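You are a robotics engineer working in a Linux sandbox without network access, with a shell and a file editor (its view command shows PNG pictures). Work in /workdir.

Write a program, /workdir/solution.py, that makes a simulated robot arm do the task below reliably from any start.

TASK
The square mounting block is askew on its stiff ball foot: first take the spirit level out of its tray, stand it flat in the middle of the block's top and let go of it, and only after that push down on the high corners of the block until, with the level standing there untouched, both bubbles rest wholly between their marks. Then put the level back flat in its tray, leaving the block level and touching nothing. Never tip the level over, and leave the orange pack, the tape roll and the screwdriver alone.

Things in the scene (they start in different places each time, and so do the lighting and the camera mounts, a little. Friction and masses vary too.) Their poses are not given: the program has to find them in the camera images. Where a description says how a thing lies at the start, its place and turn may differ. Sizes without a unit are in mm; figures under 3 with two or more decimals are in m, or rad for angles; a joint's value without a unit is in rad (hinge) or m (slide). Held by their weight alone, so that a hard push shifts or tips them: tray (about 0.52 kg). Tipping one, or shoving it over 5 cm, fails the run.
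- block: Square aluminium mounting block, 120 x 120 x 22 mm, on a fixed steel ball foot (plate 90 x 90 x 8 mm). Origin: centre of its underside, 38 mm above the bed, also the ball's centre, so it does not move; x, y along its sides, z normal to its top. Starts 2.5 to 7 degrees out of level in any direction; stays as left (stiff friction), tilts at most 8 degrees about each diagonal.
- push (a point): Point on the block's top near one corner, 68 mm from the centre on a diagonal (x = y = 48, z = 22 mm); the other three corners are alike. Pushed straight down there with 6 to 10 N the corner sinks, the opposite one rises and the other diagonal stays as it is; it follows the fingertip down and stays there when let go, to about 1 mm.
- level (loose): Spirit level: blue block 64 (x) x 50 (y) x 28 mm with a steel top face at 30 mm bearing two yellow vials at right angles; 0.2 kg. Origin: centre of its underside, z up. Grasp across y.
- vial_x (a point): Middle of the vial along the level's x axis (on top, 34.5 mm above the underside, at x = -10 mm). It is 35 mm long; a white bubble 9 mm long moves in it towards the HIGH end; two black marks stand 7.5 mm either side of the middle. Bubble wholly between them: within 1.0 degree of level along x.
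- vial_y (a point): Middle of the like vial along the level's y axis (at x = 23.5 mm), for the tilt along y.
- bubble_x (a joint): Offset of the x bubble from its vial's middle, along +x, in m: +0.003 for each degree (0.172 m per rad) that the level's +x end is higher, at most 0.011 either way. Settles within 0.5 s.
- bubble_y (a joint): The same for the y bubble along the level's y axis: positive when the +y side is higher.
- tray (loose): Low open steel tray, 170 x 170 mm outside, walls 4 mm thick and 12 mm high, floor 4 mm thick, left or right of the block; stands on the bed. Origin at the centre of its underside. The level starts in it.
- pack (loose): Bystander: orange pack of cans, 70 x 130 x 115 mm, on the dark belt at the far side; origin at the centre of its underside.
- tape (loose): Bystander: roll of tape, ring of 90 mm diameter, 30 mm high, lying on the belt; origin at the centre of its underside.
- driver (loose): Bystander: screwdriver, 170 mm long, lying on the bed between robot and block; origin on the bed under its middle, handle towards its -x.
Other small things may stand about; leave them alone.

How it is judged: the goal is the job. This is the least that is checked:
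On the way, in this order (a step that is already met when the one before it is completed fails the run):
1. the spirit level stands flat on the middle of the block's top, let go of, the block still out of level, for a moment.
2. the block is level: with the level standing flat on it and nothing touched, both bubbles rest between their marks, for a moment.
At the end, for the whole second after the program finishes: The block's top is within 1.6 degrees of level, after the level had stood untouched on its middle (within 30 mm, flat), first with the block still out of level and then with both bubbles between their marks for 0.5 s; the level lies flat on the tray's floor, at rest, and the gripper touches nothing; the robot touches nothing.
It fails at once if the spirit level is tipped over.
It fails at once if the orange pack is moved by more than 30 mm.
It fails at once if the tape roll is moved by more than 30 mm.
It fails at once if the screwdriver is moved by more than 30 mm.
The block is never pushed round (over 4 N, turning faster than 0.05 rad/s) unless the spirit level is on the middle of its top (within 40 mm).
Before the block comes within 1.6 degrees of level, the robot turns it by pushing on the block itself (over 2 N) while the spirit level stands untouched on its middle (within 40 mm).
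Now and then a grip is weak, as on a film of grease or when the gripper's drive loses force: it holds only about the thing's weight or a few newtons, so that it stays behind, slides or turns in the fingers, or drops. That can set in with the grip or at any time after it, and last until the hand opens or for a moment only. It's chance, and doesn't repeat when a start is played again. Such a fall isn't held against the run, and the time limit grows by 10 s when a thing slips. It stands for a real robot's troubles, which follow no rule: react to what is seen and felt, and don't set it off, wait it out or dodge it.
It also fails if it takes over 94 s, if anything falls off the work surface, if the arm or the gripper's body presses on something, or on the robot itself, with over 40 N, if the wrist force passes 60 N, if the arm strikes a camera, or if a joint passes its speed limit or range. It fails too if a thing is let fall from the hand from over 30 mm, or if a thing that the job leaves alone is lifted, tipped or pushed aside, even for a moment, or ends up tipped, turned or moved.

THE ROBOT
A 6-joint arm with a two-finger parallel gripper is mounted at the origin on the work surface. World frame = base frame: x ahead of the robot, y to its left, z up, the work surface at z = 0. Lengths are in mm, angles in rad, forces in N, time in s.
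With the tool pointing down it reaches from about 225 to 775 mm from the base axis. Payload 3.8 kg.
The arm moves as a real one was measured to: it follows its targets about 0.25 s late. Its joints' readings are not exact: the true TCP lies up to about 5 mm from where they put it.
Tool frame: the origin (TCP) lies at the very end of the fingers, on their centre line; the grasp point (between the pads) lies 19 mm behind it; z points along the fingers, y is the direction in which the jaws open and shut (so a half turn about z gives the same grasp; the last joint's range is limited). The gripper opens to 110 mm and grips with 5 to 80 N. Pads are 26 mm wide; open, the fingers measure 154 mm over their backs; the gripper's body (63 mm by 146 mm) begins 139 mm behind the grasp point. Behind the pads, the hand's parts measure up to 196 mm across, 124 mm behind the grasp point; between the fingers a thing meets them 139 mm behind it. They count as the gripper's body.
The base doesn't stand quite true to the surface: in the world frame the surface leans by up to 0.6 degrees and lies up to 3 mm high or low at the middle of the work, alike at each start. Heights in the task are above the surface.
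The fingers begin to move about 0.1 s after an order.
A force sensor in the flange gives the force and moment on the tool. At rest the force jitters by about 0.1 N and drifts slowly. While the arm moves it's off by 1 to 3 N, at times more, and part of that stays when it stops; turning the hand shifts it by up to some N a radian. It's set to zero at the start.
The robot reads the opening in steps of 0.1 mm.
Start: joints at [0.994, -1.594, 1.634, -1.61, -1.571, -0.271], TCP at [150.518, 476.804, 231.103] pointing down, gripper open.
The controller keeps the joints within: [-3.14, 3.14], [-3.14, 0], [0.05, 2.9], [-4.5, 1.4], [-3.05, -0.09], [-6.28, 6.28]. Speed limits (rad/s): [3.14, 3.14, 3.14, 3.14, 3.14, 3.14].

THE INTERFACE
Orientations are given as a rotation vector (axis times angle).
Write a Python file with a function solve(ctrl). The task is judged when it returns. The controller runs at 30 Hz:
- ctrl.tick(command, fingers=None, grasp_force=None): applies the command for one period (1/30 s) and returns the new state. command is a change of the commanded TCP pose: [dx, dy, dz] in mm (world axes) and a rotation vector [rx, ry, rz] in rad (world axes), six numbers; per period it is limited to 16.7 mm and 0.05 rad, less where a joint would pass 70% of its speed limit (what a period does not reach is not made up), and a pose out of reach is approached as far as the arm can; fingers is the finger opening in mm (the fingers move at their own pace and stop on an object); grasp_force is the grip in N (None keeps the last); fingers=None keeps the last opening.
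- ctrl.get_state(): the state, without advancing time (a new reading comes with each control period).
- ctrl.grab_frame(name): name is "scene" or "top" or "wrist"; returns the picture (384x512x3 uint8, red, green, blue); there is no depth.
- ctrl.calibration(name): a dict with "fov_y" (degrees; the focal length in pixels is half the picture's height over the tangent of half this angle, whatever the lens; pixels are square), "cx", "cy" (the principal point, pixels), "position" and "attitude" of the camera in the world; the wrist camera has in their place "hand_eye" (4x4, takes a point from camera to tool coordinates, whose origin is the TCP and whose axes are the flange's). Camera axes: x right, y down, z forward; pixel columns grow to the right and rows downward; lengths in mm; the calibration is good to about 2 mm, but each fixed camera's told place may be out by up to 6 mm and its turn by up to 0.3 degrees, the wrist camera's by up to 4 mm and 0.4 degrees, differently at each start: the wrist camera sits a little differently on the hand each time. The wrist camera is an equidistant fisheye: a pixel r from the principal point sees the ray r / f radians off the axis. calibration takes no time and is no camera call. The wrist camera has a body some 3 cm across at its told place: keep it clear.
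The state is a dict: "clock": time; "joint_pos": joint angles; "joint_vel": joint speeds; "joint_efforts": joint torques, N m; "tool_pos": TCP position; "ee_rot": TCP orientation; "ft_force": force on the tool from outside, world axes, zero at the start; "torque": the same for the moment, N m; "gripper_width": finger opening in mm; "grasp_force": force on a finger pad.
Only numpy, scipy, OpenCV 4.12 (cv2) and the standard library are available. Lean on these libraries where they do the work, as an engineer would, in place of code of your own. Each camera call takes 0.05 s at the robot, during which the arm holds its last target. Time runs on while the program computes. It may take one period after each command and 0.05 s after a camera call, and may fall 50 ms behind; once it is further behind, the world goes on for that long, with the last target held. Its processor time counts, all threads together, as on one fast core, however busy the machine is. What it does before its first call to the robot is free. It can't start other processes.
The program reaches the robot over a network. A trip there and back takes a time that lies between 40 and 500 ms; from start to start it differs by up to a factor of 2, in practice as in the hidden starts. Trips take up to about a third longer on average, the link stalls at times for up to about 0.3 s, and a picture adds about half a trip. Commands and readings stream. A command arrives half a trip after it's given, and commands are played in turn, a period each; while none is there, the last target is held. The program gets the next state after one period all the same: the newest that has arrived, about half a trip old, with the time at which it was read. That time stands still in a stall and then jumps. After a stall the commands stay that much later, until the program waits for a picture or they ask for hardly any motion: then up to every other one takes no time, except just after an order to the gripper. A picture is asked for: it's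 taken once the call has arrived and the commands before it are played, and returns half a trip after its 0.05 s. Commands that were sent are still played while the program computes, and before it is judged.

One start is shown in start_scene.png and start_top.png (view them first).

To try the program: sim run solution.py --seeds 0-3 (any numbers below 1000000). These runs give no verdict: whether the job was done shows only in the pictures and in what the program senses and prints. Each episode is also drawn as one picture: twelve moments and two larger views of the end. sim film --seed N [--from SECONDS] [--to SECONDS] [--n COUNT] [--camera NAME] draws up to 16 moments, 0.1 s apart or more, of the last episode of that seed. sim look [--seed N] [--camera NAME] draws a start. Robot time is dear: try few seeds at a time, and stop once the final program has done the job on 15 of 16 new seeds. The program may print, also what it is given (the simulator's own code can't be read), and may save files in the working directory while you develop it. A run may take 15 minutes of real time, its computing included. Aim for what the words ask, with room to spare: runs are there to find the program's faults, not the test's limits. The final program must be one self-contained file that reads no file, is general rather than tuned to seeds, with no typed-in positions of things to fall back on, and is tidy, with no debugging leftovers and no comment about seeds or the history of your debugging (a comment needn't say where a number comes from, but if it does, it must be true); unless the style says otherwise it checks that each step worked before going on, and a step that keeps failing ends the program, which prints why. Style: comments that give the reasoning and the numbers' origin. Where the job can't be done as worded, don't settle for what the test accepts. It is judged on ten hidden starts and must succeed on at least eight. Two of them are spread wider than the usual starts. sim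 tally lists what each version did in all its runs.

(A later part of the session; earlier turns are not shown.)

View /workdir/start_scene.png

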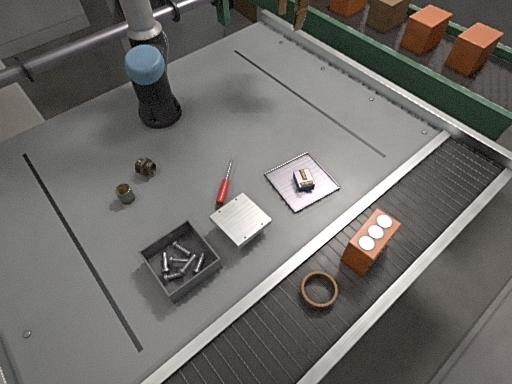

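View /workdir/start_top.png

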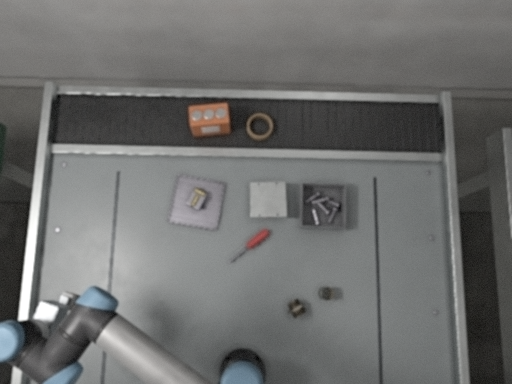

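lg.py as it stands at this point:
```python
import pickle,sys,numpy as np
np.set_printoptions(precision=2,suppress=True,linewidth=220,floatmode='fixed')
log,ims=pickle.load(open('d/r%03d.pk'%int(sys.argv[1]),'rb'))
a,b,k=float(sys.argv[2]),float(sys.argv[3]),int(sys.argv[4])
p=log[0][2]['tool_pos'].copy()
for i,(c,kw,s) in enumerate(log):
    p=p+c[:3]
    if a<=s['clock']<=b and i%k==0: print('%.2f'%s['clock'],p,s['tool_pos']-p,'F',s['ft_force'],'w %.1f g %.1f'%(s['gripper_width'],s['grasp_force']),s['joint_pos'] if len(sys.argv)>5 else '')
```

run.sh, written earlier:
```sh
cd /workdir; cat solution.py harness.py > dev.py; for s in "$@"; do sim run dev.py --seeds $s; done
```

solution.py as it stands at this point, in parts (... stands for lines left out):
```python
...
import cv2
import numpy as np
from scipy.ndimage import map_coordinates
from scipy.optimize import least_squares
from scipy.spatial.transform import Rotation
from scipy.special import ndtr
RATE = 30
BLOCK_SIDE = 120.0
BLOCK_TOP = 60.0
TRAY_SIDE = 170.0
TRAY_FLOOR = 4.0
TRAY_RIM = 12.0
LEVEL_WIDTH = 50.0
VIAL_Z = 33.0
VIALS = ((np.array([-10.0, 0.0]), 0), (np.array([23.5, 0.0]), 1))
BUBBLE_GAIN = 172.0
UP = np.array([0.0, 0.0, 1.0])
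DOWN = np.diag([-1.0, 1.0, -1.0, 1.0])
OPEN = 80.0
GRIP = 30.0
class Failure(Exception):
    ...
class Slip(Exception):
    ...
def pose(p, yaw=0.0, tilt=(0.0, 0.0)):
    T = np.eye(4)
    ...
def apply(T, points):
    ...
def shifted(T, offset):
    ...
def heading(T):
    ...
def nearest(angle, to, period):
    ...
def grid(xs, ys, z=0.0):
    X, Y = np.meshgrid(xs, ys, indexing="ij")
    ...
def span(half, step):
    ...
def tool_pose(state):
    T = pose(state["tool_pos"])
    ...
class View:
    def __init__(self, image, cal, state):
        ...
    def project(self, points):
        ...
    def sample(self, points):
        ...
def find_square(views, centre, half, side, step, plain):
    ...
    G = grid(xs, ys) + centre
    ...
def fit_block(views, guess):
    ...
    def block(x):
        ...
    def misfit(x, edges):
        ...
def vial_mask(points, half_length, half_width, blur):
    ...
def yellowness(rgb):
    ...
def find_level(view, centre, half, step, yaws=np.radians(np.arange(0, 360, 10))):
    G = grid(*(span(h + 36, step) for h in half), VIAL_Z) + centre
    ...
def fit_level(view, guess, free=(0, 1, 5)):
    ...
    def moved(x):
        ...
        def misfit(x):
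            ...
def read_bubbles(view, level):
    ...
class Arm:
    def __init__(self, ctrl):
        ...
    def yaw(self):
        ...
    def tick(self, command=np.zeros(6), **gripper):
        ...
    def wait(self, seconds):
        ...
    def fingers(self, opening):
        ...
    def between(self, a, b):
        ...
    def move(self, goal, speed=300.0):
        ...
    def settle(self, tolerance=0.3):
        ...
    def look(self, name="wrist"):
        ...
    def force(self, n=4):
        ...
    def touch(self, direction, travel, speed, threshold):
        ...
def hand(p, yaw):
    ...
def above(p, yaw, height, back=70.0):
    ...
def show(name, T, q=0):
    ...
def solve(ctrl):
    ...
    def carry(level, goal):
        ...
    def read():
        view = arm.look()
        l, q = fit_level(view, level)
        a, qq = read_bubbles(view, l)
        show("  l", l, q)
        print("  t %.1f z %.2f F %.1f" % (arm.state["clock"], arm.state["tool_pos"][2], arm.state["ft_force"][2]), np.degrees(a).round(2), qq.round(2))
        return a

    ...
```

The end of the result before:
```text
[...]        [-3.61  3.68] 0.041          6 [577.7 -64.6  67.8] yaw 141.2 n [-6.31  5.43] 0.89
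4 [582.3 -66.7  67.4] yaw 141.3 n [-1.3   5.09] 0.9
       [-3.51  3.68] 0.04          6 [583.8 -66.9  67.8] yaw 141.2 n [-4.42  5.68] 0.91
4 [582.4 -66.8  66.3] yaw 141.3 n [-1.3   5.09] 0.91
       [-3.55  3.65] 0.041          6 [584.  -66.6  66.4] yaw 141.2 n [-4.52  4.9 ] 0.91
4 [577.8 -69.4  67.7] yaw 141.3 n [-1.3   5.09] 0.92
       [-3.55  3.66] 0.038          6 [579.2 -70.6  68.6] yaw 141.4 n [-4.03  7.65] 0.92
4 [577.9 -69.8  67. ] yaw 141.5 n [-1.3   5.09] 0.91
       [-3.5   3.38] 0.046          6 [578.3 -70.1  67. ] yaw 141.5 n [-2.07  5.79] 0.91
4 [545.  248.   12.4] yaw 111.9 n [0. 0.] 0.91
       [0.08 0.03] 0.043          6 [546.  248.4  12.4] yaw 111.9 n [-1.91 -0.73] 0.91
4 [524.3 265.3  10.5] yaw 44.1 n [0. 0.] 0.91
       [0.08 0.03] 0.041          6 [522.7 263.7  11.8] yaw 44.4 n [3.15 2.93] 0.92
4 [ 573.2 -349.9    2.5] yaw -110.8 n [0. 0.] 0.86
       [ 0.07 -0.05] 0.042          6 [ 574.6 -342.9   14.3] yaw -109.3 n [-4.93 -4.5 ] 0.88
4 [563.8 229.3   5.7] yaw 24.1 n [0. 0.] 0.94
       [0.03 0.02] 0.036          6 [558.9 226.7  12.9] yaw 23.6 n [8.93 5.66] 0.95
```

```bash
cd /workdir; cat > solution.py <<'E'
"""Level a block on a ball foot with a spirit level, then put the level away.

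The fixed cameras only say where to point the wrist camera. The wrist camera
measures poses and reads the bubbles; heights come from touching. The level is
stood with its vials along the block's diagonals, so each bubble answers to one
pair of corners. A high corner is pushed down in steps, each a little shorter
than its bubble asks for, with the camera straight above the vials.

Units: mm, rad, N, s. Poses are 4x4 matrices in the world frame.
"""
import cv2
import numpy as np
from scipy.ndimage import map_coordinates
from scipy.optimize import least_squares
from scipy.spatial.transform import Rotation
from scipy.special import ndtr

# From the task description.
RATE = 30
TIME_LIMIT = 94.0
BLOCK_SIDE = 120.0
BLOCK_TOP = 60.0            # ball centre 38 + thickness 22
TRAY_SIDE = 170.0
TRAY_WALL = 4.0
TRAY_FLOOR = 4.0
TRAY_RIM = 12.0
LEVEL_LENGTH, LEVEL_WIDTH = 64.0, 50.0
VIALS = (((-10.0, 0.0), 0), ((23.5, 0.0), 1))   # middle, axis it lies along
VIAL_TOP = 34.5
BUBBLE_GAIN = 172.0         # mm of bubble travel per rad
BUBBLE_TRAVEL = 11.0
PAD_WIDTH = 26.0

# Measured in wrist pictures: each vial is a half cylinder on a flat dark plate.
PLATE_Z = 30.5
PLATE_HALF = (19.3, 6.7)
VIAL_HALF = (17.5, 4.75)

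# Choices.
OPEN = 78.0                 # 14 mm clear of each side of the level
GRIP = 18.0                 # nine times the weight, yet the level slides before the wrist is overloaded
TIP_GAP = 4.0               # fingertips above the level's underside
HOVER = 50.0                # fingertips above the level's support: 15 mm over the vials
CAMERA_BACK = 66.0          # TCP offset that puts the wrist camera about over its subject
PUSH_RADIUS = 64.0          # the 26 mm tip covers the 68 mm push point, 19 mm clear of the level
CREEP = 6.0                 # mm/s into a contact, so the 0.25 s lag costs only about 10 N
LEVEL_ENOUGH = np.radians(0.45)     # the marks allow 1.0 degree
YAW_RANGE = 4.8             # joint 6 = base angle - yaw, and must stay within 6.28

UP = np.array([0.0, 0.0, 1.0])
DOWN = np.diag([-1.0, 1.0, -1.0, 1.0])  # the tool at yaw 0: pointing down, camera on the +x side


class Failure(Exception):
    """The job cannot be finished."""


class Slip(Exception):
    """The level is not held as it should be; it has to be found and gripped anew."""


# ---------------------------------------------------------------- geometry

def pose(p, yaw=0.0, tilt=(0.0, 0.0)):
    """Turn by yaw about z, then tilt by a horizontal rotation vector, then move to p."""
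    T = np.eye(4)
    T[:3, :3] = (Rotation.from_rotvec([*tilt, 0]) * Rotation.from_rotvec([0, 0, yaw])).as_matrix()
    T[:3, 3] = p
    return T


def tilt_of(T):
    n = T[:3, 2]
    return np.array([-n[1], n[0]]) / np.sinc(np.arccos(min(n[2], 1.0)) / np.pi)


def yaw_of(T):
    return np.arctan2(T[1, 0] - T[0, 1], T[0, 0] + T[1, 1])


def apply(T, points):
    return points @ T[:3, :3].T + T[:3, 3]


def shifted(T, offset):
    return pose(offset) @ T


def relative(frame, T):
    return np.linalg.inv(frame) @ T


def nearest(angle, to, period):
    return angle + period * np.round((to - angle) / period)


def span(half, step):
    n = int(np.ceil(half / step))
    return np.arange(-n, n + 1) * float(step)


def grid(xs, ys, z=0.0):
    X, Y = np.meshgrid(xs, ys, indexing="ij")
    return np.stack([X, Y, np.full(X.shape, z)], -1)


def hand(p, yaw, height=0.0, back=0.0):
    """Upright tool pose `height` above p and `back` from it, away from the camera's side."""
    return pose(p, yaw) @ pose([-back, 0, height]) @ DOWN


def tool_pose(state):
    T = pose(state["tool_pos"])
    T[:3, :3] = Rotation.from_rotvec(state["ee_rot"]).as_matrix()
    return T


def difference(a, b):
    """The controller command that takes pose a to pose b."""
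    return np.r_[b[:3, 3] - a[:3, 3], Rotation.from_matrix(b[:3, :3] @ a[:3, :3].T).as_rotvec()]


# ---------------------------------------------------------------- vision

class View:
    """A picture with the camera pose it was taken from."""

    def __init__(self, image, cal, state):
        self.image = image.astype(np.float32)
        self.f = image.shape[0] / 2 / np.tan(np.radians(cal["fov_y"]) / 2)
        self.centre = np.array([cal["cx"], cal["cy"]])
        self.tool = tool_pose(state)
        self.fisheye = "hand_eye" in cal
        if self.fisheye:
            T = self.tool @ cal["hand_eye"]
            self.axes, self.eye = T[:3, :3], T[:3, 3]
        else:
            self.axes = Rotation.from_rotvec(cal["attitude"]).as_matrix()
            self.eye = np.asarray(cal["position"])

    def project(self, points):
        q = (points - self.eye) @ self.axes
        if self.fisheye:
            r = np.hypot(q[..., 0], q[..., 1]) + 1e-9
            scale = np.arctan2(r, q[..., 2]) / r
        else:
            scale = 1 / q[..., 2]
        return self.centre + self.f * q[..., :2] * scale[..., None]

    def sample(self, points):
        """Colours at a 2-D array of world points."""
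        return cv2.remap(self.image, self.project(points).astype(np.float32), None,
                         cv2.INTER_CUBIC, borderMode=cv2.BORDER_REPLICATE).clip(0, 255)


def find_square(views, centre, half, side, step, plain):
    """Best horizontal square within `half` of `centre`: (pose, score up to 1).

    Glare makes the metal lighter or darker than the bed, so only edges count,
    of either sign, saturating at 2 % of brightness per mm. `plain` asks for an
    empty inside, which tells the block from the bin of bolts.
    """
    xs, ys = (span(h + 0.75 * side, step) for h in half)
    points = grid(xs, ys) + centre
    slopes = []
    for view in views:
        gray = cv2.GaussianBlur(np.log(view.sample(points).mean(2) + 20), (0, 0), 0.8)
        slopes.append([cv2.Sobel(gray, -1, *d, scale=1 / (8 * step * 0.02)) for d in ((0, 1), (1, 0))])
    h = side / 2 / step
    k = int(h) + 1
    along = np.linspace(-0.9, 0.9, 2 * k) * h
    yaws = np.radians(np.arange(0, 90, 5))
    score = np.zeros((len(yaws), len(xs), len(ys)), np.float32)
    for i, yaw in enumerate(yaws):
        for normal in (yaw, yaw + np.pi / 2):
            nx, ny = float(np.cos(normal)), float(np.sin(normal))
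            line = np.zeros((2 * k + 1, 2 * k + 1), np.float32)
            np.add.at(line, tuple(np.rint([k - ny * along, k + nx * along]).astype(int)), 1 / len(along))
            edge = np.sqrt(np.mean([np.abs(cv2.filter2D(np.tanh(gx * nx + gy * ny), -1, line))
                                    for gx, gy in slopes], 0))
            if not plain:   # a thin wall shows as two edges, one on either side of its middle
                edge = cv2.dilate(edge, np.ones((3, 3)))
            for s in (-h, h):
                shift = np.float32([[1, 0, s * ny], [0, 1, s * nx]])
                score[i] += cv2.warpAffine(edge, shift, edge.shape[::-1]) / 4
    if plain:
        texture = np.mean([np.tanh(np.hypot(gx, gy)) for gx, gy in slopes], 0)
        score -= 0.7 * cv2.blur(texture, (int(1.2 * h),) * 2)
    score[:, np.abs(xs) > half[0]] = score[:, :, np.abs(ys) > half[1]] = -1
    i, row, col = np.unravel_index(score.argmax(), score.shape)
    return pose(points[row, col], yaws[i]), float(score[i, row, col])


def fit_block(views, guess):
    """Fit the outline of the block's top, tilt included: (pose, share of edge points on it)."""
    along = np.linspace(-0.45, 0.45, 25) * BLOCK_SIDE
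    sides = [pose([0, 0, 0], k * np.pi / 2) for k in range(4)]

    def top(x):
        return pose(x[:3], x[3], x[4:])

    def misfit(x, edges):
        T, gaps = top(x), []
        for eye, side, points in edges:
            back = np.linalg.inv(T @ side)
            e, p = apply(back, eye), apply(back, points)
            gaps.append(e[0] + (p[:, 0] - e[0]) * e[2] / (e[2] - p[:, 2]) - BLOCK_SIDE / 2)
        return np.concatenate(gaps)

    x = np.r_[guess[:3, 3], yaw_of(guess), 0, 0]
    for reach in (12, 6, 3, 2):
        edges = []
        for view in views:
            for side in sides:
                strip = apply(top(x) @ side, grid(BLOCK_SIDE / 2 + span(reach, 0.2), along))
                smooth = cv2.GaussianBlur(view.sample(strip), (0, 0), sigmaX=0.7, sigmaY=2.5)
                steepest = np.linalg.norm(np.gradient(smooth, axis=0), axis=2).argmax(0)
                edges.append((view.eye, side, strip[steepest, np.arange(len(along))]))
        fit = least_squares(misfit, x, args=(edges,), loss="cauchy", f_scale=reach / 6,
                            x_scale=[1, 1, 1, 0.01, 0.01, 0.01], max_nfev=12)
        x = fit.x
    return top(x), float(np.mean(np.abs(fit.fun) < 1.2))


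def vial_mask(points, half, blur):
    """1 inside a rectangle round each vial, 0 outside; points in the level's frame."""
    mask = 0
    for middle, axis in VIALS:
        d = np.abs(points[..., :2] - middle)
        mask = mask + ndtr((half[0] - d[..., axis]) / blur) * ndtr((half[1] - d[..., 1 - axis]) / blur)
    return mask


def find_level(view, centre, half, step, yaws=np.radians(np.arange(0, 360, 10))):
    """Search for the yellow T of the vials, the level standing at the height of `centre`.

    Returns (pose, correlation).
    """
    points = grid(*(span(h + 36, step) for h in half), PLATE_Z) + centre
    r, g, b = np.moveaxis(view.sample(points), -1, 0)
    # The |r - g| term rejects the orange fingers, pack and tape.
    yellow = np.clip((np.minimum(r, g) - b - np.abs(r - g)) / (g + 30), 0, 0.3)
    yellow[::2, ::2] += 0.02    # a floor of contrast, so that faint tints cannot correlate well
    patch = grid(span(36, step), span(36, step))
    k = len(patch) // 2
    found = []
    for yaw in yaws:
        template = vial_mask(apply(pose([0, 0, 0], -yaw), patch), VIAL_HALF, step / 2).astype(np.float32)
        _, score, _, (col, row) = cv2.minMaxLoc(cv2.matchTemplate(yellow, template, cv2.TM_CCOEFF_NORMED))
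        found.append((pose(points[row + k, col + k] - PLATE_Z * UP, yaw), score))
    return max(found, key=lambda f: f[1])


def fit_level(view, guess, pitch=False):
    """Refine the level's place, height and yaw (and its pitch about y, if asked).

    Plates, vials and marks are drawn with their parallax; their brightness and
    the glare on the steel are solved linearly. Returns (pose, variance explained).
    """
    points = grid(span(31.5, 0.7), span(22, 0.7)).reshape(-1, 3)
    points = points[vial_mask(points, np.add(PLATE_HALF, 2), 0.1) > 0.5]
    u, v = points[:, :2].T / 30
    plates = guess @ pose(PLATE_Z * UP)
    eye = apply(np.linalg.inv(plates), view.eye)
    flank, crown = (points + (eye - points) * h / eye[2] for h in (2.1, 3.5))

    def moved(x):   # angles are scaled to mm at the level's ends
        return plates @ pose(x[:3], x[3] / 30, (0, x[4] / 30 if pitch else 0))

    def misfit(x, image, basis):
        seen = map_coordinates(image, view.project(apply(moved(x), points)).T[::-1], order=1, output=float)
        seen = (seen - seen.mean()) / (seen.std() + 1e-6)
        return seen - basis @ (basis.T @ seen)

    x = np.zeros(5 if pitch else 4)
    gray = view.image[..., :2].mean(2)
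    for image, blur in ((cv2.GaussianBlur(gray, (0, 0), 1.5), 1.5), (gray, 0.8)):
        plate, vial = vial_mask(points, PLATE_HALF, blur), vial_mask(flank, VIAL_HALF, blur)
        shine = vial_mask(crown, (VIAL_HALF[0], 2.5), blur + 0.5)
        marks = vial_mask(crown, (8, 4), blur) - vial_mask(crown, (7, 4), blur)
        steel = [(1 - plate) * term for term in (1, u, v, u * v, u * u, v * v)]
        basis = np.linalg.qr(np.stack(steel + [plate, plate * u, vial, vial * u, shine, marks], 1))[0]
        fit = least_squares(misfit, x, args=(image, basis), max_nfev=12, ftol=1e-4)
        x = fit.x
    return moved(x) @ pose(-PLATE_Z * UP), float(1 - np.mean(fit.fun ** 2))


def track_level(view, guess, half=20):
    """Find the level near a guess that has about the right yaw and tilt; None if it is not there."""
    yaws = yaw_of(guess) + np.radians([-8, 0, 8])
    rough, score = find_level(view, guess[:3, 3], (half, half), 1.2, yaws)
    level, quality = fit_level(view, pose(rough[:3, 3], yaw_of(rough), tilt_of(guess)))
    show("    track", level, [score, quality])  # DBG
    return level if score > 0.5 and quality > 0.7 else None


def read_bubbles(view, level):
    """Rise of the level's +x and +y ends in rad, or None if a bubble cannot be made out."""
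    along = span(15.5, 0.1)
    offsets = span(BUBBLE_TRAVEL + 0.5, 0.05)
    blobs = np.exp(-0.5 * ((along - offsets[:, None]) / 2.3) ** 2)
    blobs -= blobs.mean(1, keepdims=True)
    blobs /= np.linalg.norm(blobs, axis=1, keepdims=True)
    angles = []
    for middle, axis in VIALS:
        strip = apply(level @ pose([*middle, VIAL_TOP], axis * np.pi / 2), grid(along, span(1.5, 0.5)))
        r, g, b = view.sample(strip).mean(1).T
        # Blue in excess of the liquid's own share: zero on liquid, marks and shadows alike.
        white = b - (r + g) * np.median(b / (r + g + 1))
        match = blobs @ white / (np.linalg.norm(white - white.mean()) + 1e-9)
        if match.max() < 0.85: print("    bubble quality", match.max())  # DBG
        if match.max() < 0.6:
            return None
        angles.append(offsets[match.argmax()] / BUBBLE_GAIN)
    return np.array(angles)


def show(name, T, q=0):  # DBG
    print(name, np.round(T[:3, 3], 1), "yaw %.1f" % np.degrees(yaw_of(T)), "n", np.round(np.degrees(T[:2, 2]), 2), np.round(q, 2))  # DBG


# ---------------------------------------------------------------- motion

class Arm:
    """Absolute, optionally force-guarded moves on top of the incremental interface."""

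    def __init__(self, ctrl):
        self.ctrl = ctrl
        self.state = ctrl.get_state()
        self.target = tool_pose(self.state)
        joints = self.state["joint_pos"]
        self.yaw = nearest(yaw_of(self.target @ DOWN), joints[0] - joints[5], 2 * np.pi)  # unwrapped

    @property
    def position(self):
        return np.array(self.state["tool_pos"])

    @property
    def gripping(self):
        """Whether the jaws stand on something as wide as the level."""
        return abs(self.state["gripper_width"] - LEVEL_WIDTH) < 6

    def tick(self, target=None, **gripper):
        target = self.target if target is None else target
        self.state = self.ctrl.tick(difference(self.target, target), **gripper)
        self.target = target
        self.yaw = nearest(yaw_of(target @ DOWN), self.yaw, 2 * np.pi)

    def wait(self, seconds):
        """Hold still; returns the mean upward force meanwhile."""
        forces = []
        for _ in range(round(seconds * RATE)):
            self.tick()
            forces.append(self.state["ft_force"][2])
        return np.mean(forces)

    def fingers(self, opening, wait=False):
        self.tick(fingers=opening, grasp_force=GRIP)
        if wait:
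            begun, widths = self.state["clock"], []
            while self.state["clock"] < begun + 0.4 or np.ptp(widths[-4:]) > 0.3:
                self.tick()
                widths.append(self.state["gripper_width"])
                if self.state["clock"] > begun + 2:
                    break

    def move(self, goal, speed=300.0, until=None):
        """Go straight to goal. Returns True if `until()` ended the move early."""
        a, b = self.target @ DOWN, goal @ DOWN
        yaw = nearest(yaw_of(b), self.yaw, 2 * np.pi)
        if abs(yaw) > YAW_RANGE:
            yaw -= 2 * np.pi * np.sign(yaw)
        start = np.r_[a[:3, 3], self.yaw, tilt_of(a)]
        way = np.r_[b[:3, 3], yaw, tilt_of(b)] - start
        # 1.4 rad/s is just under the controller's 0.05 rad a period.
        periods = int(RATE * max(np.linalg.norm(way[:3]) / speed, np.linalg.norm(way[3:]) / 1.4)) + 1
        ramp = min(periods, 1 + int(speed / 40))
        for share in np.cumsum(np.convolve(np.ones(periods), np.ones(ramp))) / (periods * ramp):
            x = start + share * way
            self.tick(pose(x[:3], x[3], x[4:]) @ DOWN)
            if until and until():
                return True
        return False

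    def settle(self, tolerance=0.5, until=None):
        """Wait for the lagging arm. Returns True if `until()` ended the wait."""
        for attempt in range(3):
            for _ in range(int(1.5 * RATE)):
                gap = difference(tool_pose(self.state), self.target)
                if np.linalg.norm(gap[:3]) + 200 * np.linalg.norm(gap[3:]) < tolerance:
                    return False
                self.tick()
                if until and until():
                    return True
            if np.linalg.norm(gap[:3]) + 200 * np.linalg.norm(gap[3:]) < 3:
                return False
            # The controller drops what it cannot reach in a period: make that up.
            print("    resync", gap)  # DBG
            goal, self.target = self.target, tool_pose(self.state)
            if self.move(goal, 60, until):
                return True
        raise Failure("the arm does not reach its target")

    def press(self, goal, speed, threshold):
        """Move until the upward force has risen by `threshold`. Returns whether it did.

        The sensor's offset shifts with every move, so it is taken afresh. On contact
        the target, which runs ahead of the arm, is pulled back to where the arm is.
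        """
        zero, readings = self.wait(0.1), [-np.inf]

        def touching():
            readings.append(self.state["ft_force"][2] - zero)
            return min(readings[-2:]) > threshold

        if not (self.move(goal, speed, touching) or self.settle(until=touching)):
            return False
        self.tick(shifted(self.target, self.position - self.target[:3, 3]))
        return True

    def rise(self, z, speed=200.0):
        self.move(shifted(self.target, max(z - self.target[2, 3], 0) * UP), speed)

    def look(self, camera="wrist"):
        image = self.ctrl.grab_frame(camera)
        self.state = self.ctrl.get_state()
        return View(image, self.ctrl.calibration(camera), self.state)

    def look_from(self, goal, speed=300.0, tolerance=0.8):
        self.move(goal, speed)
        self.settle(tolerance)
        return self.look()


# ---------------------------------------------------------------- the job

class Job:
    """self.block is the block's top, self.tray the tray's floor, self.level the level's underside."""

    def __init__(self, ctrl):
        self.arm = Arm(ctrl)
        self.block = self.tray = self.level = None
        self.bubbles = None         # as last read with the level standing free
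        self.floor_felt = False

    def report(self, text):
        print(f"{self.arm.state['clock']:5.1f} s  {text}")

    def run(self):
        self.survey()
        levelled = False
        for _ in range(7):      # two trips, and spare ones for slips
            if not levelled and self.on_middle():
                self.level_block()
                levelled = True
            expected = self.tray if levelled else self.block
            try:
                self.carry(expected)
            except Slip as slip:
                self.report(f"slip: {slip}")
                # A fall on the block may have turned it: check again, if there is time for that.
                near_block = np.linalg.norm(self.arm.position[:2] - self.block[:2, 3]) < BLOCK_SIDE
                self.search()
                if near_block and (self.on_middle() or self.arm.state["clock"] < TIME_LIMIT - 32):
                    levelled = False
            if levelled and self.in_tray():
                self.report("done: the block is level and the level lies in its tray")
                return
        raise Failure("the level would not stay where it was put")

    # -- finding things

    def survey(self):
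        arm = self.arm
        fixed = [arm.look("top"), arm.look("scene")]
        # The searches cover the part of the bed that lies ahead of the robot and within its reach.
        rough, score = find_square(fixed, np.array([500, 0, BLOCK_TOP]), (250, 380), BLOCK_SIDE, 3.5, True)
        show("block0", rough, score)  # DBG
        level = self.spot_level(fixed, [TRAY_FLOOR])

        # Two views 140 mm apart give the tilt; the second is on the way to the level.
        across = np.sign(level[1, 3] - rough[1, 3]) * np.array([0, 70, 0])
        for height, yaw in ((60, 0.0), (90, 0.6)):
            views = [arm.look_from(hand(rough[:3, 3] + s * across, yaw, height, CAMERA_BACK), 400) for s in (-1, 1)]
            self.block, fitting = fit_block(views, rough)
            show("block", self.block, fitting)  # DBG
            plausible = abs(self.block[2, 3] - BLOCK_TOP) < 15 and np.linalg.norm(tilt_of(self.block)) < 0.18
            if fitting > 0.5 and plausible:
                break
            rough, _ = find_square(views, rough[:3, 3], (80, 80), BLOCK_SIDE, 2.5, True)
        else:
            raise Failure("the block was not found")

        arm.fingers(OPEN)
        view = self.inspect(level)
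        rim = np.r_[self.level[:2, 3], TRAY_RIM]
        tray, score = find_square([view], rim, (60, 60), TRAY_SIDE - TRAY_WALL, 2.0, False)
        show("tray", tray, score)  # DBG
        # If the rim is not clear, the spot where the level stands is known to be on the floor.
        self.tray = shifted(tray if score > 0.7 else pose(rim), (TRAY_FLOOR - TRAY_RIM) * UP)

    def spot_level(self, views, heights):
        level, score = max((find_level(view, np.array([500, 0, z]), (275, 520), 3.0)
                            for view in views for z in heights), key=lambda f: f[1])
        show("level0", level, score)  # DBG
        if score < 0.45:
            raise Failure("the level is nowhere to be seen standing upright")
        return level

    def inspect(self, rough):
        """Measure the level from above, the camera on the far side to spare the arm's reach."""
        p = rough[:3, 3]
        yaw = nearest(yaw_of(rough), np.arctan2(p[1], p[0]), np.pi)
        for back in (CAMERA_BACK, CAMERA_BACK - 45, CAMERA_BACK + 30):
            view = self.arm.look_from(hand(np.r_[p[:2], BLOCK_TOP], yaw, HOVER + 10, back))
            level = track_level(view, find_level(view, p, (45, 45), 2.0)[0])
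            if level is not None:
                self.level, self.bubbles = level, read_bubbles(view, level)
                return view
        raise Failure("the level cannot be made out from above")

    def search(self):
        """Find the level again after it has left the hand."""
        arm = self.arm
        last = arm.position
        arm.rise(self.block[2, 3] + HOVER + 10)
        arm.fingers(110)
        view = arm.look_from(hand(np.r_[last[:2], BLOCK_TOP], arm.yaw, 110, 40))
        heights = [TRAY_FLOOR, BLOCK_TOP]
        level, score = max((find_level(view, np.r_[last[:2], z], (150, 150), 2.5) for z in heights),
                           key=lambda f: f[1])
        show("search", level, score)  # DBG
        if score < 0.6:
            level = self.spot_level([arm.look("top"), arm.look("scene")], heights)
        arm.fingers(OPEN)
        self.inspect(level)

    def on_block(self):
        return self.level[2, 3] > (self.tray[2, 3] + self.block[2, 3]) / 2

    def on_middle(self):
        """Central, and square enough to the diagonals to leave the corners free for the fingers."""
        T = relative(self.block, self.level)
        skew = nearest(yaw_of(T) - np.pi / 4, 0, np.pi / 2)
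        return self.on_block() and np.hypot(*T[:2, 3]) < 12 and abs(skew) < np.radians(12)

    def in_tray(self):
        """All corners inside the walls, and flat: a level leaning on the rim tilts over 7 degrees."""
        corners = apply(relative(self.tray, self.level), grid([-1, 1], [-1, 1]) * [LEVEL_LENGTH, LEVEL_WIDTH, 0] / 2)
        inside = np.abs(corners[..., :2]).max() < TRAY_SIDE / 2 - TRAY_WALL
        return inside and self.bubbles is not None and np.abs(self.bubbles).max() < np.radians(2)

    # -- moving the level

    def grasp(self):
        """Grip the level; returns its pose in the tool frame."""
        arm = self.arm
        place = self.level[:3, 3].copy()
        yaw = nearest(yaw_of(self.level), np.clip(arm.yaw, -np.pi, np.pi), np.pi)
        if self.on_block():
            # No feeling for the top here: that could turn the block.
            normal, tilt = self.block[:3, 2], tilt_of(self.block)
            place[2] -= (place - self.block[:3, 3]) @ normal / normal[2]
            gap = TIP_GAP
        else:
            # The height is uncertain by 3 mm (surface) + 3 mm (its lean) + 5 mm (arm) until it is felt.
            normal, tilt = UP, (0, 0)
            place[2], gap = self.tray[2, 3], 12.0
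        tool = pose(place, yaw, tilt) @ DOWN
        arm.fingers(OPEN)
        arm.move(shifted(tool, HOVER * normal))
        arm.settle(6)
        if arm.press(shifted(tool, gap * normal), 70, 12):
            arm.move(shifted(tool, HOVER * normal), 100)
            raise Slip("the fingers met something on their way down")
        if not self.on_block():
            if not arm.press(shifted(tool, -16 * UP), CREEP, 2.0):
                raise Failure("no surface was felt beside the level")
            place[2] = arm.target[2, 3]
            print("floor", place[2])  # DBG
            if not self.floor_felt:
                self.tray[2, 3], self.floor_felt = place[2], True
                self.block[2, 3] = place[2] + BLOCK_TOP - TRAY_FLOOR
            arm.move(shifted(arm.target, TIP_GAP * UP), 60)
            arm.settle(1.5)
        arm.fingers(LEVEL_WIDTH - 20, wait=True)
        if not arm.gripping or arm.state["grasp_force"] < GRIP / 2:
            print(arm.state["gripper_width"], arm.state["grasp_force"])  # DBG
            arm.fingers(OPEN, wait=True)
            raise Slip("the jaws did not close firmly on the level")
        return relative(arm.target, pose(place, yaw_of(self.level), tilt))

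    def in_hand(self, held):
        """The level's pose in the tool frame as the camera sees it now."""
        view = self.arm.look()
        level = track_level(view, view.tool @ held) if self.arm.gripping else None
        if level is None:
            return None
        # A bubble gives the pitch far better than the outline does, unless it is at its stop.
        bubbles = read_bubbles(view, level)
        print("    bubbles", None if bubbles is None else np.degrees(bubbles).round(2))  # DBG
        if bubbles is not None and abs(bubbles[0]) < 0.85 * BUBBLE_TRAVEL / BUBBLE_GAIN:
            level, _ = fit_level(view, level @ pose([0, 0, 0], tilt=(0, level[2, 0] - bubbles[0])))
        else:
            level, _ = fit_level(view, level, pitch=True)
        show("  %.1f in hand" % self.arm.state["clock"], DOWN @ relative(view.tool, level))  # DBG
        return relative(view.tool, level)

    def set_down(self, spot, held, margin):
        """Lower the held level onto the pose `spot`, let go and back off. Returns where it stands."""
        arm = self.arm
        tool, normal = spot @ np.linalg.inv(held), spot[:3, 2]
        if not arm.press(shifted(tool, margin * normal), 50, 8) and arm.gripping:
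            # 3 N: the level's 2 N weight is carried, and little more.
            if not arm.press(shifted(tool, -20 * normal), CREEP, 3.0) and arm.gripping:
                raise Failure("no support was felt under the level")
        if not arm.gripping:
            raise Slip("the level dropped while being lowered")
        standing = arm.target @ held
        print("  %.1f contact" % arm.state["clock"], standing[2, 3] - spot[2, 3])  # DBG
        arm.wait(0.2)
        arm.fingers(OPEN, wait=True)
        arm.move(shifted(arm.target, (HOVER - TIP_GAP) * normal), 200)
        return standing

    def carry(self, support):
        """Take the level from where it stands to the middle of the block's top or the tray's floor."""
        arm = self.arm
        held = self.grasp()
        source = arm.target @ held
        first = self.in_hand(held)
        if first is None:
            arm.fingers(OPEN, wait=True)
            raise Slip("the level is not seen between the fingers")

        def corrected(seen):
            # The camera's depth is biased by a few mm; its change since the grasp is not.
            return shifted(seen, (held[2, 3] - first[2, 3]) * UP)

        def lost():
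            return not arm.gripping

        # Carry low: 18 mm over the block's highest corner.
        corner = self.block[2, 3] + BLOCK_SIDE / np.sqrt(2) * np.linalg.norm(tilt_of(self.block))
        height = corner + 18 + held[2, 3]
        place = arm.target[:2, 3]
        if arm.move(hand([*place, height], arm.yaw), 130, lost) or arm.settle(2, lost):
            raise Slip("the level stayed behind or dropped on lifting")
        seen = self.in_hand(held)
        if seen is None or np.linalg.norm(seen[:3, 3] - first[:3, 3]) > 5 or arm.state["grasp_force"] < GRIP / 2:
            if arm.gripping:
                self.set_down(source, held if seen is None else corrected(seen), 25 if seen is None else 8)
            raise Slip("the level slid in the fingers on lifting")

        yaw = yaw_of(arm.target @ seen)
        if support is self.block:
            yaw = nearest(yaw_of(support) + np.pi / 4, yaw, np.pi / 2)
        spot = pose(support[:3, 3], yaw, tilt_of(support))
        turn = nearest(yaw, arm.yaw, np.pi)
        if arm.move(hand([*spot[:2, 3], height], turn), 220, lost) or arm.settle(1, lost):
            raise Slip("the level dropped on the way")
        seen = self.in_hand(held)
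        if lost():
            raise Slip("the level dropped on the way")
        steady = seen is not None and np.linalg.norm(seen[:3, 3] - first[:3, 3]) < 4
        if seen is None:
            standing = self.set_down(spot, held, 25)
        else:
            standing = self.set_down(spot, corrected(seen), 6 if steady else 9)
        if support is self.block and steady:
            self.block[2, 3] = np.clip(standing[2, 3], spot[2, 3] - 6, spot[2, 3] + 6)

        back = CAMERA_BACK if support is self.block else 0
        view = arm.look_from(hand(spot[:3, 3], turn, HOVER, back))
        level = track_level(view, spot)
        bubbles = None if level is None else read_bubbles(view, level)
        if bubbles is None:
            self.search()
        else:
            self.level, self.bubbles = level, bubbles
        self.report("level set down, bubbles at {:.2f}, {:.2f} degrees".format(*np.degrees(self.bubbles)))

    # -- levelling

    def read_slope(self):
        """The block's uphill direction times its tilt, from the bubbles; None if they are not legible."""
        view = self.arm.look()
        level = track_level(view, self.level)
        bubbles = None if level is None else read_bubbles(view, level)
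        if bubbles is None:
            return None
        print("  %.1f z %.2f F %.1f" % (self.arm.state["clock"], self.arm.position[2], self.arm.state["ft_force"][2]), np.degrees(bubbles).round(2))  # DBG
        slope = pose([0, 0, 0], yaw_of(level))[:2, :2] @ bubbles
        if np.abs(bubbles).max() < 0.85 * BUBBLE_TRAVEL / BUBBLE_GAIN:
            self.block = pose(self.block[:3, 3], yaw_of(self.block), (slope[1], -slope[0]))
        self.level = pose(np.r_[level[:2, 3], self.block[2, 3]], yaw_of(level), tilt_of(self.block))
        return slope

    def free_slope(self):
        """Read the slope with the hand clear of everything, trying other viewpoints against glare."""
        arm = self.arm
        for back in (PUSH_RADIUS, PUSH_RADIUS - 35, PUSH_RADIUS + 35):
            arm.move(hand(self.block[:3, 3], arm.yaw, HOVER, back))
            arm.settle(2)
            slope = self.read_slope()
            if slope is not None:
                return slope
        raise Failure("the bubbles cannot be read")

    def level_block(self):
        arm = self.arm
        diagonals = yaw_of(self.block) + np.pi / 4 + np.arange(4) * np.pi / 2
        outward = np.c_[np.cos(diagonals), np.sin(diagonals)]
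        for _ in range(8):
            slope = self.free_slope()
            if np.abs(outward @ slope).max() < LEVEL_ENOUGH:
                # The bubbles must also rest there: they settle in 0.5 s.
                arm.wait(0.7)
                slope = self.free_slope()
            rises = outward @ slope
            if rises.max() < LEVEL_ENOUGH:
                self.report(f"block level to {np.degrees(np.linalg.norm(slope)):.2f} degrees")
                return
            # Of the high corners, first the one that needs the least turn of the hand.
            yaws = nearest(diagonals + np.pi, arm.yaw, 2 * np.pi)
            k = np.where(rises >= LEVEL_ENOUGH, np.abs(yaws - arm.yaw), np.inf).argmin()
            self.push_corner(outward[k], yaws[k], rises[k])
        raise Failure("the block does not come level")

    def push_corner(self, outward, yaw, rise):
        """Push the corner in direction `outward` down until its diagonal is level."""
        arm = self.arm
        centre = self.block[:3, 3]
        reach = PUSH_RADIUS + PAD_WIDTH / 2     # the tip's outer edge meets a high corner first
        top = reach * max(rise, -self.block[:2, 2] @ outward)
        arm.fingers(0)
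        arm.move(hand(centre, yaw, HOVER, PUSH_RADIUS))
        arm.settle(8)
        arm.move(hand(centre, yaw, top + 5, PUSH_RADIUS), 150)
        arm.settle(1)
        if not arm.press(hand(centre, yaw, -8, PUSH_RADIUS), CREEP, 2.0):
            raise Failure("the block's corner was not felt")
        print("  %.1f corner" % arm.state["clock"], arm.target[2, 3] - centre[2] - top)  # DBG
        if rise < np.radians(1.5):
            rise = 0.5 * rise
        for _ in range(8):
            arm.move(shifted(arm.target, -(0.9 * reach * rise + 0.1) * UP), 15)
            arm.wait(0.7)       # the arm's lag, then the bubble's
            slope = self.read_slope()
            if slope is None:
                break
            rise = slope @ outward
            if rise < np.radians(0.12) or arm.target[2, 3] < centre[2] - 10:
                break
        arm.rise(centre[2] + HOVER)


def solve(ctrl):
    job = Job(ctrl)
    try:
        job.run()
    except Failure as failure:
        job.report(f"stopped: {failure}")
E
bash run.sh 0
```

```text
seed 0: ran (49.76 s, 0.87 s of it while the program computed)
  peaks (forces smoothed over 0.04 s; joint_speed as a share of its limit): {'wrist_N': 11.21, 'joint_speed': 0.46}
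  printed:
    block0 [573.5 -66.5  60. ] yaw 5.0 n [0. 0.] 0.86
    level0 [542. 252.   4.] yaw 110.0 n [0. 0.] 0.78
    block [573.7 -65.4  61.9] yaw 6.2 n [-1.27  5.04] 0.88
        track [550.9 246.7  13.3] yaw 111.9 n [0. 0.] [0.86 0.9 ]
    tray [570.9 258.7  12. ] yaw 15.0 n [0. 0.] 0.95
    floor 7.735531275697004
        track [552.4 248.2  11.1] yaw 112.1 n [0.01 0.  ] [0.88 0.86]
        bubbles [0.02 0.02]
      12.8 in hand [ 0.8 -1.9 -0.5] yaw 0.2 n [-0.01 -0.  ] 0
        track [552.3 248.2  92.3] yaw 112.0 n [0.03 0.01] [0.88 0.86]
        bubbles [-0.1   0.05]
      14.2 in hand [ 0.8 -1.9 -0.7] yaw 0.1 n [0.1 0. ] 0
        track [574.  -62.9  93.3] yaw 141.4 n [ 0.03 -0.01] [0.88 0.85]
        bubbles [ 1.42 -1.08]
      16.7 in hand [ 1.9 -2.1 -0.3] yaw 0.3 n [-1.39 -0.01] 0
      19.5 contact -0.42356450971245607
        track [574.9 -66.9  66.9] yaw 141.0 n [-1.27  5.04] [0.89 0.9 ]
     21.9 s  level set down, bubbles at -3.53, 3.65 degrees
        track [574.7 -66.7  67.3] yaw 141.0 n [-1.27  5.04] [0.9 0.9]
      22.1 z 113.69 F 0.0 [-3.51  3.63]
      24.4 corner -0.060083712707108994
        track [576.7 -68.2  67.6] yaw 141.0 n [-1.27  5.04] [0.9  0.89]
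      25.5 z 65.41 F 7.3 [-1.77  3.63]
        track [577.9 -69.2  67.8] yaw 140.9 n [-1.27  5.04] [0.89 0.89]
      26.6 z 63.42 F 8.5 [-0.12  3.63]
        track [577.6 -69.   69.4] yaw 141.1 n [-1.27  5.04] [0.88 0.92]
      27.7 z 112.87 F -0.4 [-0.38  3.63]
      32.0 corner -1.4512968242269295
        track [571.7 -74.2  67.7] yaw 141.7 n [-1.27  5.04] [0.9 0.9]
      33.2 z 62.74 F 8.1 [-0.38  0.8 ]
        track [570.5 -72.6  67.2] yaw 141.5 n [0.2  0.86] [0.9  0.88]
      34.1 z 61.70 F 7.8 [-0.3  -0.28]
        track [570.8 -71.4  68.9] yaw 141.4 n [-0.41 -0.04] [0.89 0.9 ]
      35.2 z 112.84 F -0.5 [-0.3   0.07]
        track [570.7 -71.6  68.5] yaw 141.4 n [-0.19  0.24] [0.88 0.9 ]
      36.1 z 113.31 F -0.5 [-0.3   0.05]
     36.1 s  block level to 0.30 degrees
        track [566.1 -71.   65.9] yaw 141.4 n [-0.2   0.23] [0.91 0.87]
        bubbles [-0.28 -0.03]
      39.8 in hand [-4.  -2.3 -1.5] yaw -180.0 n [0.02 0.  ] 0
        track [566.  -70.8  83.6] yaw 141.3 n [ 0.02 -0.  ] [0.91 0.87]
        bubbles [-0.12  0.05]
      40.7 in hand [-3.9 -2.3 -1.4] yaw 179.9 n [-0.13  0.  ] 0
        track [566.2 259.   84.3] yaw 141.3 n [0.03 0.01] [0.92 0.87]
        bubbles [-1.15  1.17]
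      43.2 in hand [-2.8 -2.4  0.1] yaw -179.9 n [-1.17  0.  ] 0
      46.4 contact 1.882226641130475
        track [570.5 259.6  11.6] yaw 141.2 n [0. 0.] [0.91 0.91]
     48.3 s  level set down, bubbles at 0.12, -0.02 degrees
     48.3 s  done: the block is level and the level lies in its tray
    saved d/r001.pk
seed 0 drawn, picture: /workdir/pics/film_7_0.png
1 run
```

View /workdir/pics/film_7_0.png

```bash
cd /workdir; python3 lg.py 1 24 27.3 3; echo; python3 lg.py 1 37 40.5 4
```

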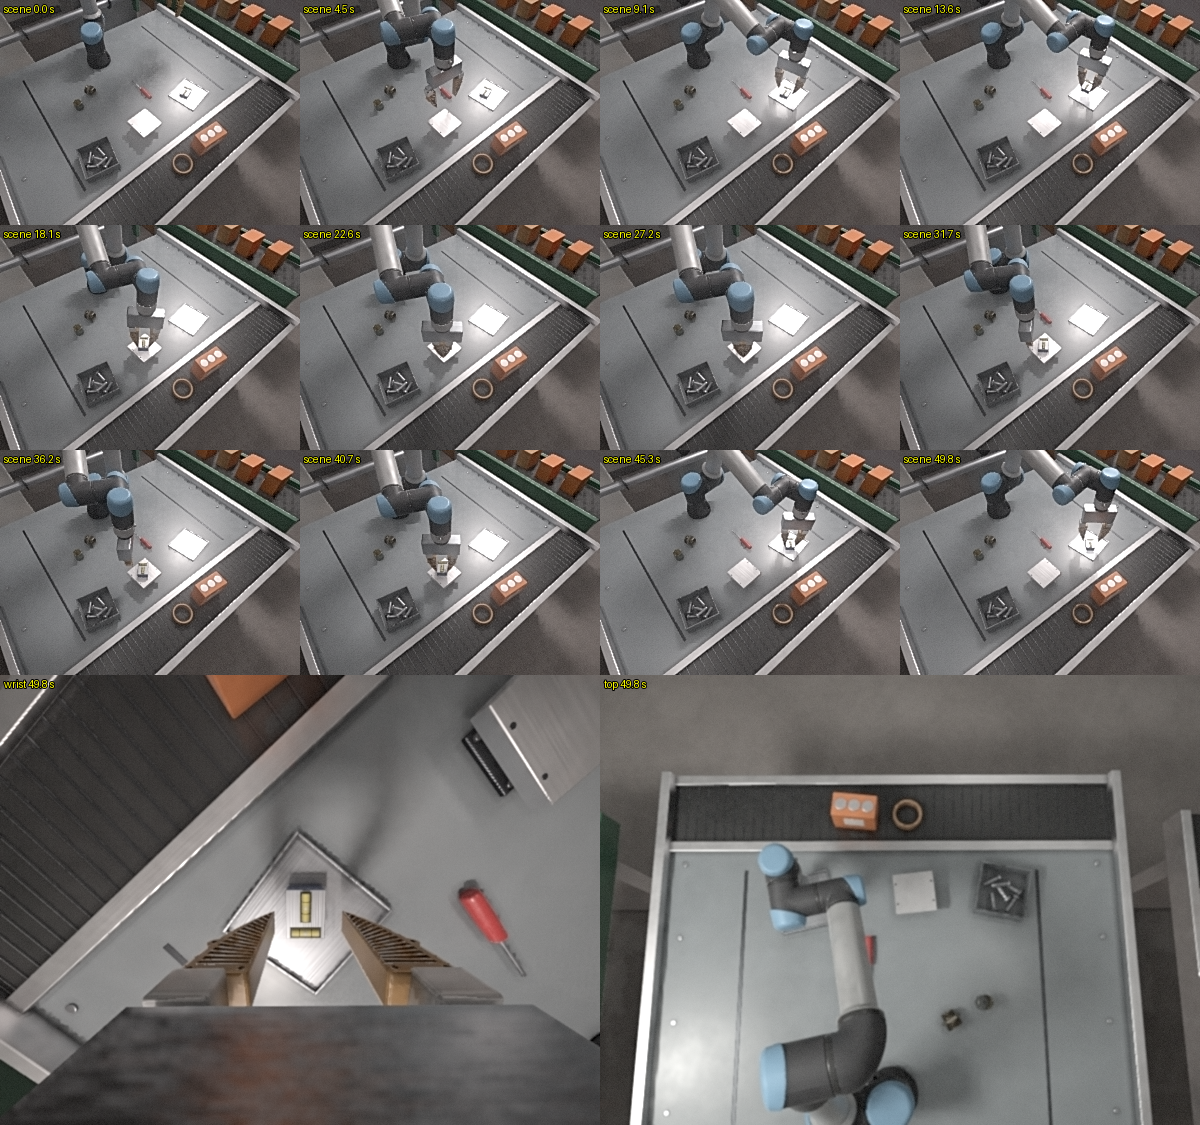

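```text
24.01 [ 623.54 -105.56   68.70] [-0.01  0.00  1.89] F [-9.28 -3.78  0.13] w 0.4 g 0.0 
24.11 [ 623.54 -105.56   68.10] [-0.01 -0.00  1.88] F [-8.56 -3.48  0.13] w 0.4 g 0.0 
24.21 [ 623.54 -105.56   67.50] [ 0.04 -0.03  1.94] F [-8.60 -3.77  1.00] w 0.4 g 0.5 
24.31 [ 623.54 -105.56   66.90] [ 0.12 -0.07  2.07] F [-8.87 -4.09  2.63] w 0.4 g 1.3 
24.41 [ 623.68 -105.65   68.35] [ 0.06 -0.02  0.19] F [-9.23 -3.74  4.85] w 0.4 g 2.2 
24.51 [ 623.68 -105.65   66.90] [ 0.14 -0.07  1.29] F [-9.63 -3.99  6.17] w 0.4 g 3.0 
24.61 [ 623.68 -105.65   65.46] [ 0.17 -0.09  2.85] F [-9.62 -3.17  5.80] w 0.4 g 2.6 
24.71 [ 623.68 -105.65   64.49] [ 0.24 -0.12  3.51] F [-10.24  -3.53   6.34] w 0.4 g 3.0 
24.81 [ 623.68 -105.65   64.49] [ 0.37 -0.22  2.75] F [-9.87 -3.75  6.92] w 0.4 g 3.3 
24.91 [ 623.68 -105.65   64.49] [ 0.51 -0.36  1.93] F [-8.96 -4.58  7.24] w 0.4 g 3.4 
25.01 [ 623.68 -105.65   64.49] [ 0.60 -0.45  1.41] F [-8.29 -5.28  7.31] w 0.4 g 3.5 
25.11 [ 623.68 -105.65   64.49] [ 0.65 -0.48  1.15] F [-7.76 -5.34  6.75] w 0.4 g 3.5 
25.21 [ 623.68 -105.65   64.49] [ 0.68 -0.51  1.02] F [-7.64 -5.20  7.37] w 0.4 g 3.5 
25.31 [ 623.68 -105.65   64.49] [ 0.69 -0.52  0.96] F [-7.51 -5.46  7.39] w 0.4 g 3.5 
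25.57 [ 623.68 -105.65   64.05] [ 0.69 -0.52  1.37] F [-7.46 -5.62  6.69] w 0.4 g 3.5 
25.67 [ 623.68 -105.65   62.71] [ 0.70 -0.52  2.69] F [-7.41 -5.55  7.11] w 0.4 g 3.5 
25.77 [ 623.68 -105.65   62.27] [ 0.72 -0.54  2.95] F [-7.38 -5.61  7.83] w 0.4 g 3.6 
25.87 [ 623.68 -105.65   62.27] [ 0.80 -0.59  2.39] F [-7.14 -5.87  8.09] w 0.4 g 3.9 
25.97 [ 623.68 -105.65   62.27] [ 0.87 -0.65  1.80] F [-6.63 -6.39  8.66] w 0.4 g 4.0 
26.07 [ 623.68 -105.65   62.27] [ 0.92 -0.69  1.47] F [-6.18 -6.46  8.92] w 0.4 g 4.0 
26.17 [ 623.68 -105.65   62.27] [ 0.95 -0.72  1.31] F [-6.14 -6.50  8.76] w 0.4 g 4.0 
26.27 [ 623.68 -105.65   62.27] [ 0.97 -0.72  1.23] F [-6.03 -6.79  8.53] w 0.4 g 4.0 
26.37 [ 623.68 -105.65   62.27] [ 0.96 -0.73  1.18] F [-6.08 -6.85  8.47] w 0.4 g 4.0 
26.63 [ 623.68 -105.65   65.46] [ 0.97 -0.72 -2.04] F [-5.96 -6.62  8.13] w 0.4 g 4.0 
26.73 [ 623.68 -105.65   78.22] [  0.95  -0.72 -14.74] F [-5.98 -6.82  7.90] w 0.4 g 3.8 
26.83 [ 623.68 -105.65   97.36] [  0.44  -0.36 -32.78] F [-8.69 -4.27  0.62] w 0.4 g 0.5 
26.92 [ 623.68 -105.65  110.13] [ -0.17   0.04 -41.57] F [-8.97 -3.31 -1.69] w 0.4 g 0.0 
26.92 [ 623.54 -105.56  113.32] [ -0.03  -0.05 -44.76] F [-8.97 -3.31 -1.69] w 0.4 g 0.0 
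27.13 [ 623.54 -105.56  113.32] [  0.54  -0.25 -19.95] F [-8.71 -3.78  0.83] w 0.4 g 0.0 
27.23 [ 623.54 -105.56  113.32] [  0.48  -0.21 -12.91] F [-8.65 -3.33 -0.35] w 0.4 g 0.0 

37.06 [560.19 -83.70 113.33] [-10.20 -12.16   0.00] F [ 6.53 -6.03 -0.01] w 78.0 g 0.0 
37.19 [564.54 -78.54 113.33] [-10.26 -12.23   0.01] F [ 7.12 -7.90  0.19] w 78.0 g 0.0 
37.33 [568.48 -73.87 113.33] [ -9.86 -11.77   0.01] F [ 7.52 -8.64  0.11] w 78.0 g 0.0 
37.46 [570.38 -71.61 113.33] [-7.45 -8.92  0.01] F [  6.21 -10.91  -0.24] w 78.0 g 0.0 
37.59 [570.52 -71.45 113.33] [-3.87 -4.63  0.01] F [  6.46 -11.47  -0.58] w 78.0 g 0.0 
37.73 [570.52 -71.45 113.33] [-1.57 -1.87 -0.01] F [  5.94 -12.52   0.46] w 78.0 g 0.0 
37.86 [570.52 -71.45 113.33] [-0.59 -0.68 -0.02] F [  5.14 -12.50   0.19] w 78.0 g 0.0 
37.99 [570.52 -71.45 112.18] [-0.22 -0.23  1.14] F [  5.55 -12.22  -0.26] w 78.0 g 0.0 
38.12 [570.56 -71.49 102.98] [-0.10 -0.04 10.31] F [  5.21 -13.08   0.36] w 78.0 g 0.0 
38.26 [570.59 -71.53  93.78] [ 0.02  0.01 17.13] F [  5.56 -12.45   0.29] w 78.0 g 0.0 
38.39 [570.62 -71.56  84.58] [ 0.01  0.04 20.08] F [  5.48 -12.78   0.80] w 78.0 g 0.0 
38.52 [570.65 -71.60  75.38] [ 0.01  0.04 21.17] F [  5.77 -12.31   0.63] w 78.0 g 0.0 
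38.66 [570.68 -71.63  67.33] [ 0.02  0.03 20.41] F [  5.18 -12.18   0.26] w 78.0 g 0.0 
38.79 [570.68 -71.63  67.33] [ 0.04  0.00 11.38] F [  6.06 -12.99   0.09] w 78.0 g 0.0 
38.92 [570.68 -71.63  67.33] [-0.01  0.00  4.66] F [  5.95 -12.23  -0.00] w 78.0 g 0.0 
39.06 [570.68 -71.63  67.33] [-0.05  0.02  1.67] F [  5.31 -12.09   0.23] w 78.0 g 0.0 
39.19 [570.68 -71.63  67.33] [-0.03  0.01  0.58] F [  5.34 -11.81   0.04] w 78.0 g 0.0 
39.33 [570.68 -71.63  67.33] [-0.01  0.00  0.20] F [  5.23 -11.99   0.07] w 78.0 g 0.0 
39.46 [570.68 -71.63  67.33] [-0.01  0.00  0.07] F [  5.58 -11.85   0.48] w 66.5 g 0.0 
39.59 [570.68 -71.63  67.33] [-0.01 -0.03  0.04] F [  5.25 -12.06   0.80] w 48.7 g 18.0 
39.93 [570.68 -71.63  70.10] [-0.01 -0.03 -2.73] F [  5.23 -11.92   1.41] w 48.7 g 18.0 
40.07 [570.68 -71.63  83.00] [ -0.11   0.04 -15.46] F [  5.19 -11.89  -2.66] w 48.7 g 18.0 
40.20 [570.68 -71.63  85.77] [ -0.27   0.10 -14.15] F [  5.69 -12.37  -2.26] w 48.7 g 18.0 
40.33 [570.68 -71.63  85.77] [-0.03  0.01 -6.77] F [  5.87 -12.29  -2.53] w 48.7 g 18.0 
40.47 [570.68 -71.63  85.77] [-0.04  0.01 -2.70] F [  5.75 -11.77  -1.99] w 48.7 g 18.0
```

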